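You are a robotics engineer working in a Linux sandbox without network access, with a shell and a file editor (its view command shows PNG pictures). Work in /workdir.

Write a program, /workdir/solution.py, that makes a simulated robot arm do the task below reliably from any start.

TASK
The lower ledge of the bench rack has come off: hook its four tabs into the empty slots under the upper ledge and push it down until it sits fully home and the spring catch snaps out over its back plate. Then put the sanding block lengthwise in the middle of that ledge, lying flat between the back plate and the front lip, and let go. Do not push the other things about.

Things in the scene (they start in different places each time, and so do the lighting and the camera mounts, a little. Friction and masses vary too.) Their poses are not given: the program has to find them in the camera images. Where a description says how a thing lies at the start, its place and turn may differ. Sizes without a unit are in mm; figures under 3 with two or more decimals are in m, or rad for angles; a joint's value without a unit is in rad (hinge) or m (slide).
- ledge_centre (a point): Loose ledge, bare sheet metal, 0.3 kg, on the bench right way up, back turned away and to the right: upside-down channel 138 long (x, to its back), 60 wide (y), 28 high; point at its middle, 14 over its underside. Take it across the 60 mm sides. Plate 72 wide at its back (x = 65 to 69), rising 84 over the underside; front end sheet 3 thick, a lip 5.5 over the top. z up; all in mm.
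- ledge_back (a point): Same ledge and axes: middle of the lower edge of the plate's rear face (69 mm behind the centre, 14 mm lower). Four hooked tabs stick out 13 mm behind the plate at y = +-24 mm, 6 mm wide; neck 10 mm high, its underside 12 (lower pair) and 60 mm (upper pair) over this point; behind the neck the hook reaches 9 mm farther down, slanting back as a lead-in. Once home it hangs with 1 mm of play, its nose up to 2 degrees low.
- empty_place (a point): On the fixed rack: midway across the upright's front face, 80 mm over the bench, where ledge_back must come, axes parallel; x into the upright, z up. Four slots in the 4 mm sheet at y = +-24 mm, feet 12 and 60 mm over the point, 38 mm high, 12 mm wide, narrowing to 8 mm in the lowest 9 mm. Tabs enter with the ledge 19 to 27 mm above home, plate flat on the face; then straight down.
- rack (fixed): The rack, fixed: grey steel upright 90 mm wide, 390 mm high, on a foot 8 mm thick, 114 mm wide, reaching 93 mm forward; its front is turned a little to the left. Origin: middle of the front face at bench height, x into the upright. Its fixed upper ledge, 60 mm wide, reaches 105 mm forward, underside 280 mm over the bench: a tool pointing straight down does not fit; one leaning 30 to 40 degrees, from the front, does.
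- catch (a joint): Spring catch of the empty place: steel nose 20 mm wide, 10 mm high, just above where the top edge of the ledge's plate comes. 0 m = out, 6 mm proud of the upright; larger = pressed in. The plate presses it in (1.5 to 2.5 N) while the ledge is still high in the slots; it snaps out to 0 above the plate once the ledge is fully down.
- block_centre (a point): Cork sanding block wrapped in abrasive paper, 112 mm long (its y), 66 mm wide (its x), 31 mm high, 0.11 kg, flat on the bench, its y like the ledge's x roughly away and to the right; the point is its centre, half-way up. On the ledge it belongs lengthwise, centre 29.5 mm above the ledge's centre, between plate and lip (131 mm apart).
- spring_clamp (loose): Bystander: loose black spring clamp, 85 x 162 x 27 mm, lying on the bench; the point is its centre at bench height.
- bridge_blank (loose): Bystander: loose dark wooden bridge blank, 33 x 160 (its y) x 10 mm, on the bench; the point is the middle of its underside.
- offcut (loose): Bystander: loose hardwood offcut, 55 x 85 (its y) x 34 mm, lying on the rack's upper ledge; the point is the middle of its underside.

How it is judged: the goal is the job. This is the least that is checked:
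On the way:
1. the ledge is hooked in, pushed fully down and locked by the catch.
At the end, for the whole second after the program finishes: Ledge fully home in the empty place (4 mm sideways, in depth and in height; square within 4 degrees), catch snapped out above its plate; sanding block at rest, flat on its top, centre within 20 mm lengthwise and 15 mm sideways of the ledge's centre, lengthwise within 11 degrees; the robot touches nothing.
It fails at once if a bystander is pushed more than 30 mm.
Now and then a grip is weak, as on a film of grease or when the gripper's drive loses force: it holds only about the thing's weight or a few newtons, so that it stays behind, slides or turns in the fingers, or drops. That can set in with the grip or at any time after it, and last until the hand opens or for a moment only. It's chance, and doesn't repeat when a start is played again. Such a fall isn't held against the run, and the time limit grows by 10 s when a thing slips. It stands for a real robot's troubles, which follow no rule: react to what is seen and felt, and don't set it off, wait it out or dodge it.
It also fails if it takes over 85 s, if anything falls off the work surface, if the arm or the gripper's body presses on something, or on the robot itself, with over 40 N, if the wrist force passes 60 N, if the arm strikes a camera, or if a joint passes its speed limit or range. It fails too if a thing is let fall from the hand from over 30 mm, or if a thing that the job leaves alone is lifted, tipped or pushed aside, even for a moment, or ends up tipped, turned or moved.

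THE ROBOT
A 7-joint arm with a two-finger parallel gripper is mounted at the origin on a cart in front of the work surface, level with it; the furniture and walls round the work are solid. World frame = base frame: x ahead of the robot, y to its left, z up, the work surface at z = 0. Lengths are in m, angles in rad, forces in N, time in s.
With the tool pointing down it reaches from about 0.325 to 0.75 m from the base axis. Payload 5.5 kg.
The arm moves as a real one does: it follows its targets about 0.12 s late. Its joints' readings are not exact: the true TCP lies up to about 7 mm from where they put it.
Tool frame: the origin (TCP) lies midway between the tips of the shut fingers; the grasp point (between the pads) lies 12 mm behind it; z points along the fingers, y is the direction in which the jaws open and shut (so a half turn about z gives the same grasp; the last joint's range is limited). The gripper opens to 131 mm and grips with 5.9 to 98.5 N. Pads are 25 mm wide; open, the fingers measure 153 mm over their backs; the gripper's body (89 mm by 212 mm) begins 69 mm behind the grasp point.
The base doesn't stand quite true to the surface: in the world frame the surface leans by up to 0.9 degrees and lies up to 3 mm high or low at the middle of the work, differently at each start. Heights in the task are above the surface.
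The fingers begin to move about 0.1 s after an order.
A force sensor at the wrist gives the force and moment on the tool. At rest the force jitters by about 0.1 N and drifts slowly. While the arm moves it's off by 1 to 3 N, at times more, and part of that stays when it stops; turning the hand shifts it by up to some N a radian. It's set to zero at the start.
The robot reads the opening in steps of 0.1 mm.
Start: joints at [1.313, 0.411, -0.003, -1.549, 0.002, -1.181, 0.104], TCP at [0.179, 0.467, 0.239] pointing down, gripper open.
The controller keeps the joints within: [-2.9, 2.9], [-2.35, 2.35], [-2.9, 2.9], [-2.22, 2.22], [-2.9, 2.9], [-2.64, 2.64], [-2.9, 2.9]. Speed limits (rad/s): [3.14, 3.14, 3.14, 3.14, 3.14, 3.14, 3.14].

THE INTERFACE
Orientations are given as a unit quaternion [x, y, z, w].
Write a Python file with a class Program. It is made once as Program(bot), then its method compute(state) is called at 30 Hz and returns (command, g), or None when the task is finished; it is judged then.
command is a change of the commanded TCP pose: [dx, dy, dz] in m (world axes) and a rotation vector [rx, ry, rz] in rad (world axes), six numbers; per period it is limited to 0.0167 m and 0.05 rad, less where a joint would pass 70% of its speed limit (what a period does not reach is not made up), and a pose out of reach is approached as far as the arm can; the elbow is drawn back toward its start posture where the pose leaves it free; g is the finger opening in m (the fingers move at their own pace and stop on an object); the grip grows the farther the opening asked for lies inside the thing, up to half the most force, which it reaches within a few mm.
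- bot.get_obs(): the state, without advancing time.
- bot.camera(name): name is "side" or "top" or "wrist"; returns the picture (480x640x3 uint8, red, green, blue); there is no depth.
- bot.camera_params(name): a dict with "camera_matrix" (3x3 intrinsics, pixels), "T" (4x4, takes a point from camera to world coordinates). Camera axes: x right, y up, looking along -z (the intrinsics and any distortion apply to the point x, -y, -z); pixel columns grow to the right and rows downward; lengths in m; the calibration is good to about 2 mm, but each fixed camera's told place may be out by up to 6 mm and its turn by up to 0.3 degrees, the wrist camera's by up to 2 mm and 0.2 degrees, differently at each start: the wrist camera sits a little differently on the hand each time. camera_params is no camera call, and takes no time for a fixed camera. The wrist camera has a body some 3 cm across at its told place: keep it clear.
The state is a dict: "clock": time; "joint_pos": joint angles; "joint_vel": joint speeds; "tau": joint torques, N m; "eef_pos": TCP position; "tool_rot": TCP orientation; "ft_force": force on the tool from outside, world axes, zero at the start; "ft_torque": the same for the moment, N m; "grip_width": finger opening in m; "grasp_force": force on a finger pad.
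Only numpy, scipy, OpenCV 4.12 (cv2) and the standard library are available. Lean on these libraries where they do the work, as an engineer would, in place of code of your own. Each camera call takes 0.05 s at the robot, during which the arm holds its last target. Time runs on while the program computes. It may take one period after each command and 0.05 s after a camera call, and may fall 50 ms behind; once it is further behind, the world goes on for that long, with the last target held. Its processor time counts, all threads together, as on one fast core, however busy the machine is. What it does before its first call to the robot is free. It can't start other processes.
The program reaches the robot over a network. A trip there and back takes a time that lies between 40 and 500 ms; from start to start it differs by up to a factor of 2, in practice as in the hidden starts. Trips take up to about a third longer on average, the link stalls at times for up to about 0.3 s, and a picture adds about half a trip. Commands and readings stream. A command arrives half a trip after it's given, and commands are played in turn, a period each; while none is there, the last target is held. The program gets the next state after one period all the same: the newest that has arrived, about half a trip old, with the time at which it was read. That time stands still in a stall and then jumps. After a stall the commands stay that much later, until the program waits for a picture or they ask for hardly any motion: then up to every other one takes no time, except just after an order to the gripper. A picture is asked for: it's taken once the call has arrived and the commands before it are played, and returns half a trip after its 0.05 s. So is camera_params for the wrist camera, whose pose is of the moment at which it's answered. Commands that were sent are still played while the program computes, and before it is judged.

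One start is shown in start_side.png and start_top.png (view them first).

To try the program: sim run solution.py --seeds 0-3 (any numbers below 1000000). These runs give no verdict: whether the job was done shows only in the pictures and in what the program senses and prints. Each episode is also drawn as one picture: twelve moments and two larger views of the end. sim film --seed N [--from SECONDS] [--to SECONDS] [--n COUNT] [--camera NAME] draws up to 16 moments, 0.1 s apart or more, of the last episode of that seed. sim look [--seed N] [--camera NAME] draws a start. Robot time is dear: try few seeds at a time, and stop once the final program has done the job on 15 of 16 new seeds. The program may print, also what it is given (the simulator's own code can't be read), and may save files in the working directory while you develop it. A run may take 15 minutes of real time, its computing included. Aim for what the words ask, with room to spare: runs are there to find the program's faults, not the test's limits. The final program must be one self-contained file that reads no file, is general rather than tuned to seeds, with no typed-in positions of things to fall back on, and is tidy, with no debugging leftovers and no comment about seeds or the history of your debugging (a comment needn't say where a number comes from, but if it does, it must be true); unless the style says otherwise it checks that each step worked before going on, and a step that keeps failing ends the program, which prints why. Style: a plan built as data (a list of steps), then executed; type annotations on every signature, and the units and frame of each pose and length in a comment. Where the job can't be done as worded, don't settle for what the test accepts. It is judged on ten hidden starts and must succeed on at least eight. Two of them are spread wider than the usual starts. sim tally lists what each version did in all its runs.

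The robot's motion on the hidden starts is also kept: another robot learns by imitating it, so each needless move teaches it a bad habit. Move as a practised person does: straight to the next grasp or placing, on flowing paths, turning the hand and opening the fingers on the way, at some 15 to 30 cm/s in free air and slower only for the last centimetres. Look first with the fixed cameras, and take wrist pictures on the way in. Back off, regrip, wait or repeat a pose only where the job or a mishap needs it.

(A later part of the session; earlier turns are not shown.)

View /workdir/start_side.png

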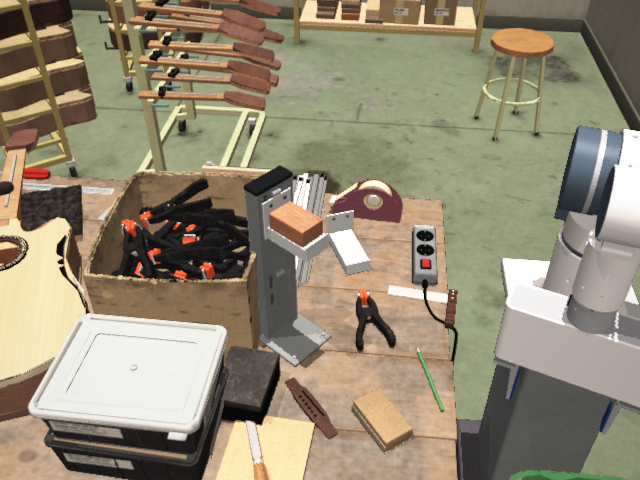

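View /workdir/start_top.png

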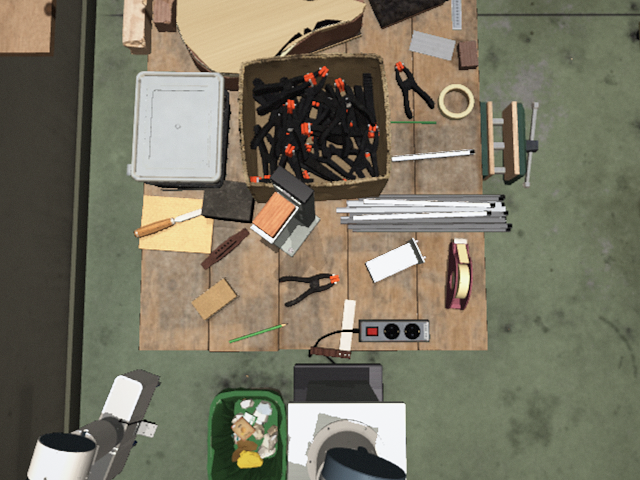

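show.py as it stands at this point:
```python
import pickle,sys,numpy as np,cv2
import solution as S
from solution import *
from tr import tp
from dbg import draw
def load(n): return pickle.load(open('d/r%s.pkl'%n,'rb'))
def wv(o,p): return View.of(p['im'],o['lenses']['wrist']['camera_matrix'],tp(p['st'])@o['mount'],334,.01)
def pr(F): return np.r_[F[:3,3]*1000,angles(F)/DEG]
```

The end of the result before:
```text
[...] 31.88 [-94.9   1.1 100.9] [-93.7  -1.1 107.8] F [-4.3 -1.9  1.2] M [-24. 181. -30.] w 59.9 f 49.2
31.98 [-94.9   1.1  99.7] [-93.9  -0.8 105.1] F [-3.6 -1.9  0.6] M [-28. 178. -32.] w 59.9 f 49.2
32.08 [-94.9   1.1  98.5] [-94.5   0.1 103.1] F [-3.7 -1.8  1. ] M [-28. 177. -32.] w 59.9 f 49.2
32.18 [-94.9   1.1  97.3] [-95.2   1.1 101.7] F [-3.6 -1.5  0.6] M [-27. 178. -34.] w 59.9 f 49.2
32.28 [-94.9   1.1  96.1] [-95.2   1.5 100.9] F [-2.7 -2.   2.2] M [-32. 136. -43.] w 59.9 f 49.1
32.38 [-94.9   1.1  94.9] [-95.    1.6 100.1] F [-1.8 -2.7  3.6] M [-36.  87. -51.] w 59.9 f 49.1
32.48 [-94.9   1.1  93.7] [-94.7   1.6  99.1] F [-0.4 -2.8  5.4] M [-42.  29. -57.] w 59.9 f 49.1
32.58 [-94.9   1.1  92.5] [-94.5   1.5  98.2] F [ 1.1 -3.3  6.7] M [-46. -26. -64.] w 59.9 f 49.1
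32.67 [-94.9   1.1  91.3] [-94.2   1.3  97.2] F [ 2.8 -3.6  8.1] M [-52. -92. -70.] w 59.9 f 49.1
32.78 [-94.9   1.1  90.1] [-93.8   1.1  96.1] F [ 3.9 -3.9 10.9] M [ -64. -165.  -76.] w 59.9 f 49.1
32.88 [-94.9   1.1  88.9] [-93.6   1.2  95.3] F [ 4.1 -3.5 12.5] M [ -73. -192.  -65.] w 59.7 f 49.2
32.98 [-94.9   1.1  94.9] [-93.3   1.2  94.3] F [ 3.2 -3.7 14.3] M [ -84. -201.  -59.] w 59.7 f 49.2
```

```bash
cd /workdir && cat dbg.py; cat > v1.py <<'E'
from show import *
np.set_printoptions(precision=1,linewidth=200,suppress=True)
o=load(sys.argv[1]);W=[p for p in o['pics'] if p['cam']=='wrist'];ims=[]
R=o['st'][-1][3]
for k,p in enumerate(W):
    E=tp(p['st']);w=p['st']['grip_width'];x,y,z=(inv(R)@E)[:3,3]
    if abs(w-.06)<.001 and abs(y)<.02 and x>-.16:
        after=o['st'][min(p['i']+1,len(o['st'])-1)][3]
        print(k,'%.1f'%p['st']['clock'],pr(inv(R)@E@DOWN),'before',pr(inv(R)@p['rack']),'after',pr(inv(R)@after))
        v=wv(o,p);im=cv2.resize(p['im'][:340,170:470,::-1],None,fx=2,fy=2,interpolation=cv2.INTER_CUBIC)
        im=(255*(im/255.)**.6).astype(np.uint8)
        L=E@inv(p['l'][1]);idx=visible(RACK,after,v,[(LEDGE,L),(hand_shape(w),E)])
        for q in v.project(apply(after,RACK.points[idx])): cv2.circle(im,(int((q[0]-170+.5)*2),int((q[1]+.5)*2)),1,(0,255,0),-1)
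        ims.append(im)
while len(ims)%3: ims.append(ims[0]*0)
cv2.imwrite('v.png',np.vstack([np.hstack(ims[i:i+3]) for i in range(0,min(6,len(ims)),3)]))
E
python v1.py 2043
```

View /workdir/v.png

```text
import cv2,numpy as np
def draw(S,pic,view,items,scen=(),zoom=3,crop=None,shift=(0,0)):
    im=cv2.resize(pic[:,:,::-1],None,fx=zoom,fy=zoom,interpolation=cv2.INTER_CUBIC)
    for it in items:
        sh,fr=it[:2]; sft=it[2] if len(it)>2 else shift
        idx=S.visible(sh,fr,view,[s for s in list(scen)+[i[:2] for i in items] if s[0] is not sh])
        for p in view.project(S.apply(fr,sh.points[idx]))+sft:
            cv2.circle(im,tuple(int(round(((c+.5)*zoom-.5)*8)) for c in p),7,(0,255,0),-1,cv2.LINE_AA,3)
    if crop: im=im[crop[2]*zoom:crop[3]*zoom,crop[0]*zoom:crop[1]*zoom]
    return im
1 7.8 [-129.8   -2.2  118.9   -0.8  -35.     0.7] before [ 0.1  2.4  4.5 -0.1 -0.1  0.7] after [ 2.  -1.6 -1.7 -0.  -0.2  0.1]
2 12.1 [-90.7  -0.   91.4  -1.3 -34.4  -0.2] before [ 2.  -1.6 -1.7 -0.  -0.2  0.1] after [ 4.6 -0.8 -3.7 -0.2  0.   0.3]
3 13.3 [-91.    0.2  95.   -1.6 -34.4   0. ] before [ 4.6 -0.8 -3.7 -0.2  0.   0.3] after [ 4.6 -0.8 -3.7 -0.2  0.   0.3]
4 14.9 [-125.    -1.3  110.5   -2.   -33.2    0.1] before [ 4.6 -0.8 -3.7 -0.2  0.   0.3] after [ 5.9  1.4 -5.9  0.4  0.   0.5]
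5 17.9 [-92.7   1.7 107.7  -1.5 -33.2   0.4] before [ 5.9  1.4 -5.9  0.4  0.   0.5] after [ 5.9  1.4 -5.9  0.4  0.   0.5]
8 28.9 [-128.2   -1.4  108.6   -0.   -33.6    0.6] before [ 5.9  1.4 -5.9  0.4  0.   0.5] after [-0.1  0.7 -5.3  0.1 -0.1 -0. ]
9 33.4 [-93.2   1.4  87.7  -0.1 -34.   -0.3] before [-0.1  0.7 -5.3  0.1 -0.1 -0. ] after [ 0.  0.  0.  0.  0. -0.]
```

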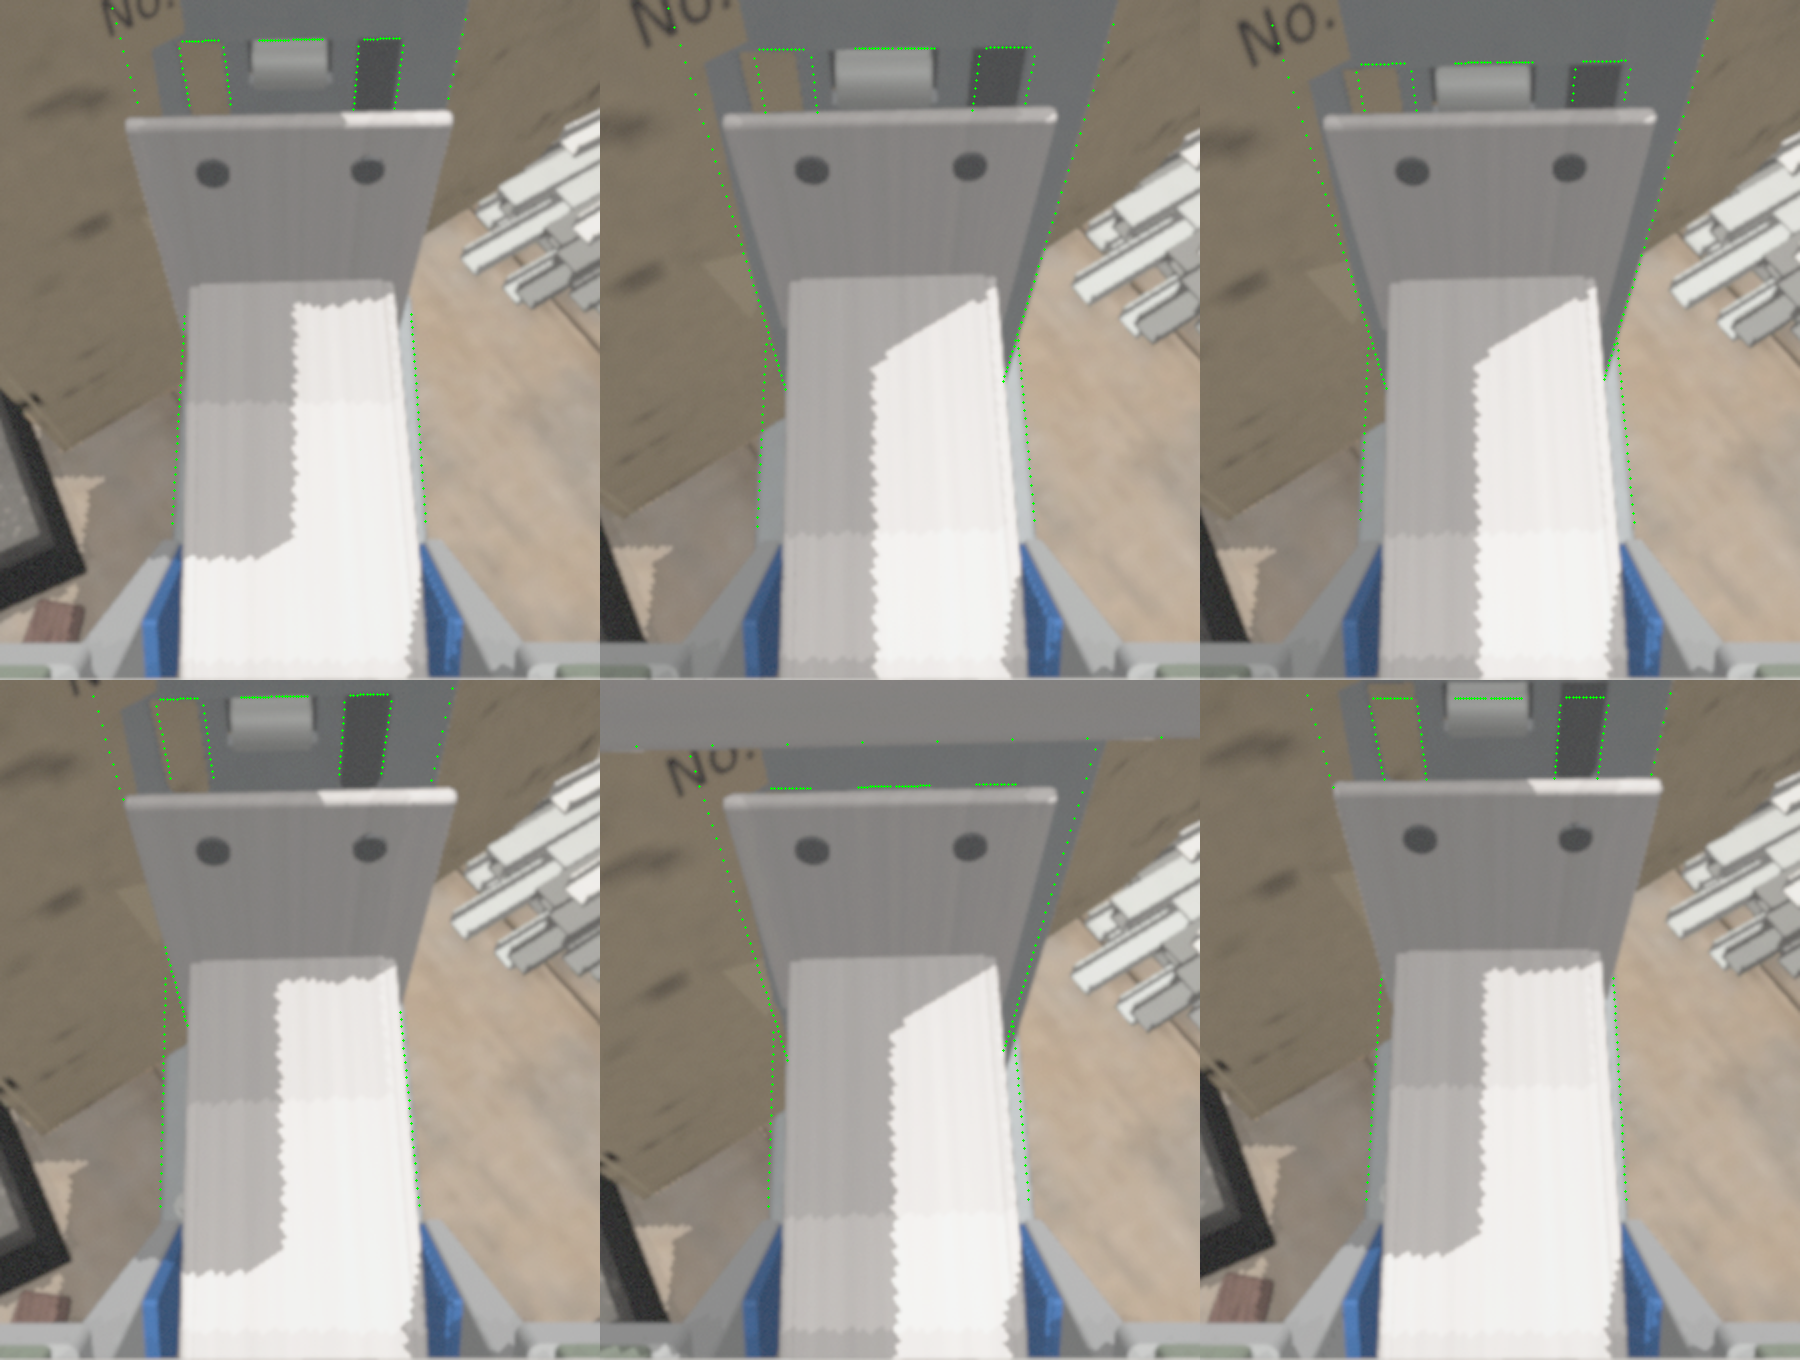

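```bash
cd /workdir && cat > ev3.py <<'E'
from show import *
import glob,time
np.set_printoptions(precision=1,linewidth=220,suppress=True)
cases=[]
for f in sorted(glob.glob('d/r*.pkl')):
    o=load(f[3:-4]);W=[p for p in o['pics'] if p['cam']=='wrist'];P=o['pics']
    for k,p in enumerate(W):
        if p['rack'] is None: continue
        j=[i for i,q in enumerate(P) if q is p][0]
        if P[j-1]['cam']!='wrist' : continue
        E=tp(p['st']);v=wv(o,p);w=p['st']['grip_width'];H=[(hand_shape(w),E)]
        x,y,z=(inv(p['rack'])@E)[:3,3]
        if abs(w-.06)<.001 and abs(y)<.02 and x>-.16:
            L=locate(LEDGE,E@inv(p['l'][1]),spread(4,1.5,4,.5,3,.7),v,H+[(RACK,p['rack'])])
            if L.support<.5: continue
            c=dict(name=f[3:-4]+':%d'%k,v=v,L=L.frame,H=H,rack=p['rack'],home=x>-.115,im=p['im'])
            if not c['home']:
                # first hard contact after the look
                for st,F,g,r,u in o['st'][p['i']+2:p['i']+130]:
                    if (r[:3,0]@(st['ft_force']-u))<-4.5: c['touch']=tp(st)@inv(E)@L.frame;break
                else: continue
            cases.append(c)
pickle.dump(cases,open('cases.pkl','wb'));print([(c['name'],c['home']) for c in cases])
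E
python ev3.py
cat > ev4.py <<'E'
from show import *
import time
from multiprocessing import Pool
np.set_printoptions(precision=1,linewidth=220,suppress=True)
cases=pickle.load(open('cases.pkl','rb'))
B=RACK.boxes/MM
slots=[m for y in (-24,24) for foot in (92,140) for m in slot_marks(y,foot)];top=[(0,y,178,0,y+9,178) for y in (-9,0)]
sides=[(-3,y,169,-3,y,176) for y in (-10,10)]
V={'old':(RACK,2),'old-x':(RACK,.7),'s8':(Shape(B,slots+top,8),.7),'s12':(Shape(B,slots+top,12),.7),'s8c':(Shape(B,slots+top+sides,8),.7),'s12c':(Shape(B,slots+top+sides,12),.7),'s20c':(Shape(B,slots+top+sides,20),.7)}
def go(a):
    name,ci=a;c=cases[ci];sh,sx=V[name];rng=np.random.default_rng(ci);out=[]
    for k in range(4):
        sc=c['H']+[(LEDGE,c['L'])]
        if c['home']:
            g=c['rack']
            if sx<1: g=g@shift((inv(g)@c['L']@PLATE_FOOT)[0,3]+.0005)
            g=g@from_step(rng.normal(size=6)*spread(.7,1,1.5,.2,.2,.2)*(k>0))
            r=locate(sh,g,spread(sx,2,3,.3,.3,.4),c['v'],sc);L=c['L']
        else:
            r=locate(sh,c['rack']@from_step(rng.normal(size=6)*spread(3,3,2,.3,.3,.4)*(k>0)),spread(6,6,4,.5,.5,1),c['v'],sc);L=c['touch']
        out.append(np.r_[(inv(r.frame)@L@PLATE_FOOT-HOME@PLATE_FOOT)[:3,3]*1e3,r.support])
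    return np.array(out)
if __name__=='__main__':
  names=sys.argv[1:] or list(V)
  with Pool(4) as P: R={n:P.map(go,[(n,i) for i in range(len(cases))]) for n in names}
  for home in (False,True):
    print(names)
    for i,c in enumerate(cases):
        if c['home']==home:
            print('%-9s'%c['name'],' | '.join('%4.1f %4.1f %4.1f ~%3.1f %.2f'%(*np.median(R[n][i][:,:3],0),np.ptp(R[n][i][:,:3],axis=0).max(),R[n][i][:,3].min()) for n in names))
E
nproc; OMP_NUM_THREADS=1 python ev4.py
```

```text
[('10476:1', np.False_), ('10476:2', np.True_), ('2043:1', np.False_), ('2043:2', np.True_), ('2043:4', np.False_), ('2043:8', np.False_), ('2043:9', np.True_), ('22039:1', np.False_), ('22039:2', np.True_), ('23556:2', np.False_), ('23556:3', np.True_), ('28937:1', np.False_), ('28937:2', np.True_), ('37720:1', np.False_), ('37720:2', np.True_), ('4617:1', np.False_), ('4617:2', np.True_), ('49010:8', np.False_), ('49010:9', np.True_), ('63060:1', np.False_), ('63060:2', np.True_), ('68632:1', np.False_), ('68632:2', np.True_), ('72005:1', np.False_), ('72005:2', np.True_), ('74181:1', np.False_), ('74181:2', np.True_), ('85548:4', np.False_), ('85548:5', np.True_), ('85548:7', np.True_)]
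4
['old', 'old-x', 's8', 's12', 's8c', 's12c', 's20c']
10476:1   -1.4  0.8 23.0 ~4.1 0.67 | -1.4  0.8 23.0 ~4.1 0.67 | -1.2  0.5 24.6 ~3.1 0.64 | -1.5  0.4 24.3 ~5.0 0.61 | -1.8  0.6 23.2 ~3.4 0.56 | -1.9  0.6 23.2 ~1.7 0.64 | -2.6  0.5 23.4 ~3.5 0.48
2043:1    -4.0 -0.5 23.4 ~0.4 0.64 | -4.0 -0.5 23.4 ~0.4 0.64 | -3.2 -0.6 22.8 ~0.4 0.64 | -2.7 -0.7 22.5 ~0.8 0.64 | -1.5 -0.9 21.4 ~0.4 0.65 | -1.4 -1.0 21.4 ~0.4 0.65 | -1.4 -1.1 21.4 ~0.5 0.67
2043:4    -10.6  1.1 22.5 ~3.0 0.59 | -10.6  1.1 22.5 ~3.0 0.59 | -6.8  1.0 19.7 ~3.9 0.60 | -6.8  1.0 19.6 ~0.9 0.61 | -6.6  1.1 19.4 ~1.0 0.58 | -6.6  1.0 19.4 ~0.9 0.61 | -6.4  0.9 19.4 ~0.9 0.66
2043:8    -4.3 -0.6 22.5 ~13.4 0.48 | -4.3 -0.6 22.5 ~13.4 0.48 | -5.9 -0.9 22.6 ~11.3 0.44 | -6.6 -0.9 21.2 ~2.0 0.62 | -5.8 -0.8 22.4 ~0.6 0.42 | -6.3 -0.9 22.6 ~2.1 0.41 | -6.6 -1.0 22.0 ~3.1 0.39
22039:1   -3.6  0.6 21.7 ~0.4 0.74 | -3.6  0.6 21.7 ~0.4 0.74 | -3.9  0.6 21.8 ~0.5 0.73 | -4.7  0.8 22.3 ~0.5 0.73 | -3.3  0.5 21.4 ~0.3 0.75 | -3.2  0.5 21.2 ~0.5 0.75 | -3.2  0.4 21.3 ~0.4 0.73
23556:2   -1.7  0.8 21.7 ~2.0 0.56 | -1.7  0.8 21.7 ~2.0 0.56 | -1.9  0.8 21.9 ~0.7 0.65 | -2.1  0.7 22.1 ~0.9 0.65 | -0.9  0.6 21.1 ~1.0 0.70 | -1.7  0.5 21.7 ~1.4 0.69 | -1.0 -0.1 21.3 ~1.9 0.68
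28937:1   -1.1 -0.5 21.8 ~0.4 0.66 | -1.1 -0.5 21.8 ~0.4 0.66 | -2.6 -0.2 22.8 ~0.4 0.67 | -2.5 -0.3 22.9 ~1.3 0.70 | -1.3 -0.5 21.8 ~0.6 0.70 | -1.5 -0.6 22.0 ~0.8 0.72 | -2.0 -0.6 22.4 ~0.6 0.74
37720:1    0.0  0.0 23.2 ~0.5 0.68 |  0.0  0.0 23.2 ~0.5 0.68 |  0.0 -0.0 23.4 ~7.0 0.35 | -0.0 -0.1 23.3 ~1.0 0.68 |  0.5 -0.2 22.8 ~0.6 0.71 |  2.0 -0.8 27.5 ~10.1 0.31 |  0.5 -0.7 22.8 ~1.4 0.70
4617:1    -0.6  0.2 22.3 ~6.4 0.43 | -0.6  0.2 22.3 ~6.4 0.43 | -2.1 -0.2 17.6 ~8.5 0.53 | -3.2 -0.2 17.6 ~6.3 0.56 | -1.5 -0.1 21.2 ~5.9 0.58 | -2.7 -0.3 19.0 ~6.3 0.58 | -3.0 -0.3 20.2 ~5.2 0.59
49010:8   -1.7 -1.2 22.2 ~1.6 0.67 | -1.7 -1.2 22.2 ~1.6 0.67 | -1.3 -1.2 21.7 ~1.7 0.67 | -1.0 -1.3 21.6 ~2.6 0.66 |  0.6 -1.5 20.3 ~2.0 0.67 |  0.6 -1.5 20.4 ~2.2 0.69 |  1.0 -1.6 20.0 ~2.1 0.70
63060:1   -1.5  0.3 22.7 ~1.2 0.68 | -1.5  0.3 22.7 ~1.2 0.68 | -1.1  0.2 22.5 ~1.4 0.68 | -1.3  0.1 22.6 ~1.2 0.69 |  0.5 -0.0 21.2 ~0.6 0.70 |  0.3 -0.1 21.3 ~0.9 0.70 |  0.9 -0.2 20.9 ~0.7 0.70
68632:1   -0.5 -0.6 25.2 ~9.4 0.47 | -0.5 -0.6 25.2 ~9.4 0.47 |  0.9 -0.9 25.3 ~8.7 0.34 |  0.8  4.7 21.6 ~12.7 0.37 |  1.1 -1.0 23.9 ~8.9 0.32 |  1.6 -1.1 22.8 ~10.1 0.28 |  2.1 -1.3 20.9 ~10.6 0.25
72005:1   -0.4  0.4 23.1 ~0.3 0.67 | -0.4  0.4 23.1 ~0.3 0.67 | -0.3  0.2 22.9 ~0.4 0.65 |  0.5 -0.0 22.4 ~0.4 0.61 |  0.0  0.1 22.8 ~0.4 0.68 |  0.4 -0.1 22.4 ~0.7 0.65 |  0.8 -0.2 22.1 ~0.4 0.65
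74181:1   -1.3  0.0 22.9 ~0.3 0.64 | -1.3  0.0 22.9 ~0.3 0.64 | -1.2 -0.0 22.8 ~0.4 0.64 | -1.3 -0.0 22.9 ~0.4 0.64 | -1.3  0.0 22.9 ~0.5 0.67 | -1.3  0.0 22.9 ~0.5 0.67 | -1.4 -0.1 23.0 ~0.6 0.67
85548:4   -0.4  0.4 21.2 ~5.0 0.58 | -0.4  0.4 21.2 ~5.0 0.58 | -0.2  0.3 22.7 ~4.9 0.52 | -0.6 -0.1 19.5 ~2.0 0.46 |  0.1 -0.1 18.9 ~8.8 0.47 |  0.4 -0.2 18.8 ~2.3 0.45 |  0.4 -0.2 18.2 ~4.0 0.72
['old', 'old-x', 's8', 's12', 's8c', 's12c', 's20c']
10476:2    1.0 -0.9 -1.3 ~0.3 0.65 |  0.8 -0.8 -1.3 ~0.4 0.64 |  0.2 -0.8 -0.6 ~0.7 0.64 | -0.1 -0.8 -0.2 ~0.4 0.64 |  0.7 -0.9 -1.2 ~0.5 0.64 |  0.4 -1.0 -0.9 ~0.5 0.63 |  0.2 -1.1 -0.7 ~0.7 0.62
2043:2    -6.2  0.6  6.6 ~0.6 0.49 | -1.1 -0.9  2.8 ~12.5 0.37 | -1.1 -0.9  2.6 ~1.8 0.55 | -1.1 -0.8  2.7 ~12.3 0.45 | -0.5 -1.2  1.9 ~1.3 0.57 | -0.4 -1.1  2.1 ~13.1 0.45 | -0.5 -1.1  2.1 ~12.9 0.46
2043:9    -0.4 -0.0  2.1 ~0.5 0.55 | -0.6  0.0  2.2 ~0.5 0.55 | -0.7 -0.0  2.3 ~0.6 0.61 | -0.8 -0.1  2.4 ~0.5 0.63 | -0.5 -0.1  2.3 ~0.6 0.58 | -0.6 -0.1  2.3 ~0.6 0.58 | -0.5 -0.1  5.2 ~5.6 0.47
22039:2   -3.8 -1.1  2.2 ~0.3 0.71 | -2.2 -1.3  1.6 ~0.8 0.58 | -1.4 -1.5  0.8 ~2.7 0.47 | -0.9 -1.6  0.1 ~2.2 0.50 | -1.5 -1.4  0.9 ~1.8 0.50 | -1.2 -1.5  0.5 ~2.1 0.50 | -1.0 -1.6  0.2 ~2.2 0.53
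23556:3    0.4 -1.2  1.4 ~0.2 0.71 |  0.2 -1.2  1.4 ~0.3 0.71 |  0.1 -1.2  1.6 ~0.4 0.69 | -0.1 -1.1  1.9 ~0.5 0.68 |  0.3 -1.2  1.4 ~0.3 0.72 |  0.2 -1.2  1.5 ~0.3 0.72 |  0.1 -1.2  1.6 ~0.4 0.73
28937:2    0.9 -0.9 -1.1 ~0.4 0.63 |  0.6 -0.9 -1.0 ~0.5 0.64 |  0.5 -0.9 -0.8 ~0.6 0.64 |  0.3 -0.9 -0.5 ~0.5 0.66 |  0.6 -1.0 -1.0 ~0.5 0.67 |  0.5 -1.0 -1.0 ~0.7 0.67 |  0.5 -1.0 -1.0 ~0.8 0.68
37720:2    0.8 -0.7  1.3 ~0.6 0.73 |  0.4 -0.7  1.4 ~0.7 0.72 | -0.0 -0.7  1.7 ~1.1 0.68 | -0.1 -0.8  1.8 ~1.5 0.66 |  0.1 -0.8  1.5 ~1.0 0.72 | -0.1 -0.9  1.7 ~1.4 0.70 | -0.3 -0.9  1.9 ~1.6 0.74
4617:2    -0.1 -0.7  1.5 ~0.1 0.70 | -0.1 -0.7  1.5 ~0.4 0.70 | -0.1 -0.7  1.5 ~0.8 0.68 | -0.2 -0.7  1.6 ~4.3 0.68 | -0.1 -0.7  1.5 ~0.6 0.71 | -0.2 -0.7  1.6 ~4.3 0.71 | -0.2 -0.6  1.6 ~1.2 0.68
49010:9    0.7  0.3 -1.1 ~0.3 0.68 |  0.4  0.3 -1.1 ~0.4 0.68 |  0.2  0.3 -0.9 ~0.9 0.66 |  0.0  0.4 -0.6 ~0.9 0.67 |  0.4  0.3 -1.1 ~0.7 0.70 |  0.3  0.3 -0.9 ~1.1 0.68 |  0.3  0.3 -0.9 ~1.4 0.67
63060:2   -0.3 -0.9  1.0 ~0.2 0.68 | -0.2 -0.9  0.9 ~0.2 0.68 | -0.2 -0.9  1.0 ~0.3 0.68 | -0.2 -0.9  1.1 ~15.2 0.69 | -0.1 -0.9  0.9 ~0.3 0.70 | -0.1 -0.9  0.9 ~0.3 0.71 | -0.0 -0.9  0.9 ~15.1 0.59
68632:2    0.3 -0.9  1.2 ~0.3 0.72 |  0.1 -0.9  1.2 ~0.7 0.70 | -0.2 -1.0  1.3 ~0.9 0.69 | -0.4 -1.1  1.5 ~1.2 0.67 | -0.1 -1.0  1.2 ~0.8 0.70 | -0.3 -1.0  1.3 ~1.1 0.71 | -0.4 -1.1  1.5 ~1.3 0.69
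72005:2    0.1 -0.8  1.9 ~0.2 0.70 | -0.0 -0.8  1.9 ~0.2 0.70 | -0.1 -0.8  2.0 ~3.7 0.67 | -0.1 -0.8  2.1 ~3.7 0.66 | -0.1 -0.8  2.1 ~3.6 0.70 | -0.1 -0.8  2.1 ~3.6 0.70 | -0.2 -0.8  2.3 ~4.0 0.69
74181:2    0.7 -1.1 -1.0 ~0.1 0.67 |  0.4 -1.1 -1.0 ~0.7 0.65 | -0.1 -1.1 -0.4 ~1.5 0.61 | -0.1 -1.1 -0.3 ~1.6 0.61 |  0.2 -1.2 -0.8 ~1.4 0.63 |  0.1 -1.2 -0.7 ~1.6 0.63 |  0.1 -1.2 -0.6 ~1.9 0.64
85548:5   -0.3 -0.6  1.8 ~14.1 0.63 | -0.3 -0.6  8.7 ~14.2 0.63 | -0.2 -0.5 15.6 ~0.7 0.66 | -0.2 -0.6 15.6 ~0.8 0.69 | -0.3 -0.6 15.6 ~14.5 0.66 | -0.2 -0.6 15.6 ~0.8 0.71 | -0.1 -0.5 15.5 ~1.1 0.75
85548:7    0.3 -0.8  1.9 ~0.7 0.69 |  0.1 -0.8  1.8 ~1.0 0.66 | -0.1 -0.8  2.0 ~1.5 0.64 | -0.3 -0.8  3.0 ~15.0 0.62 |  0.0 -0.8  1.9 ~1.5 0.62 |  0.0 -0.8  2.7 ~15.3 0.61 |  0.2 -0.8 10.2 ~15.8 0.61
```

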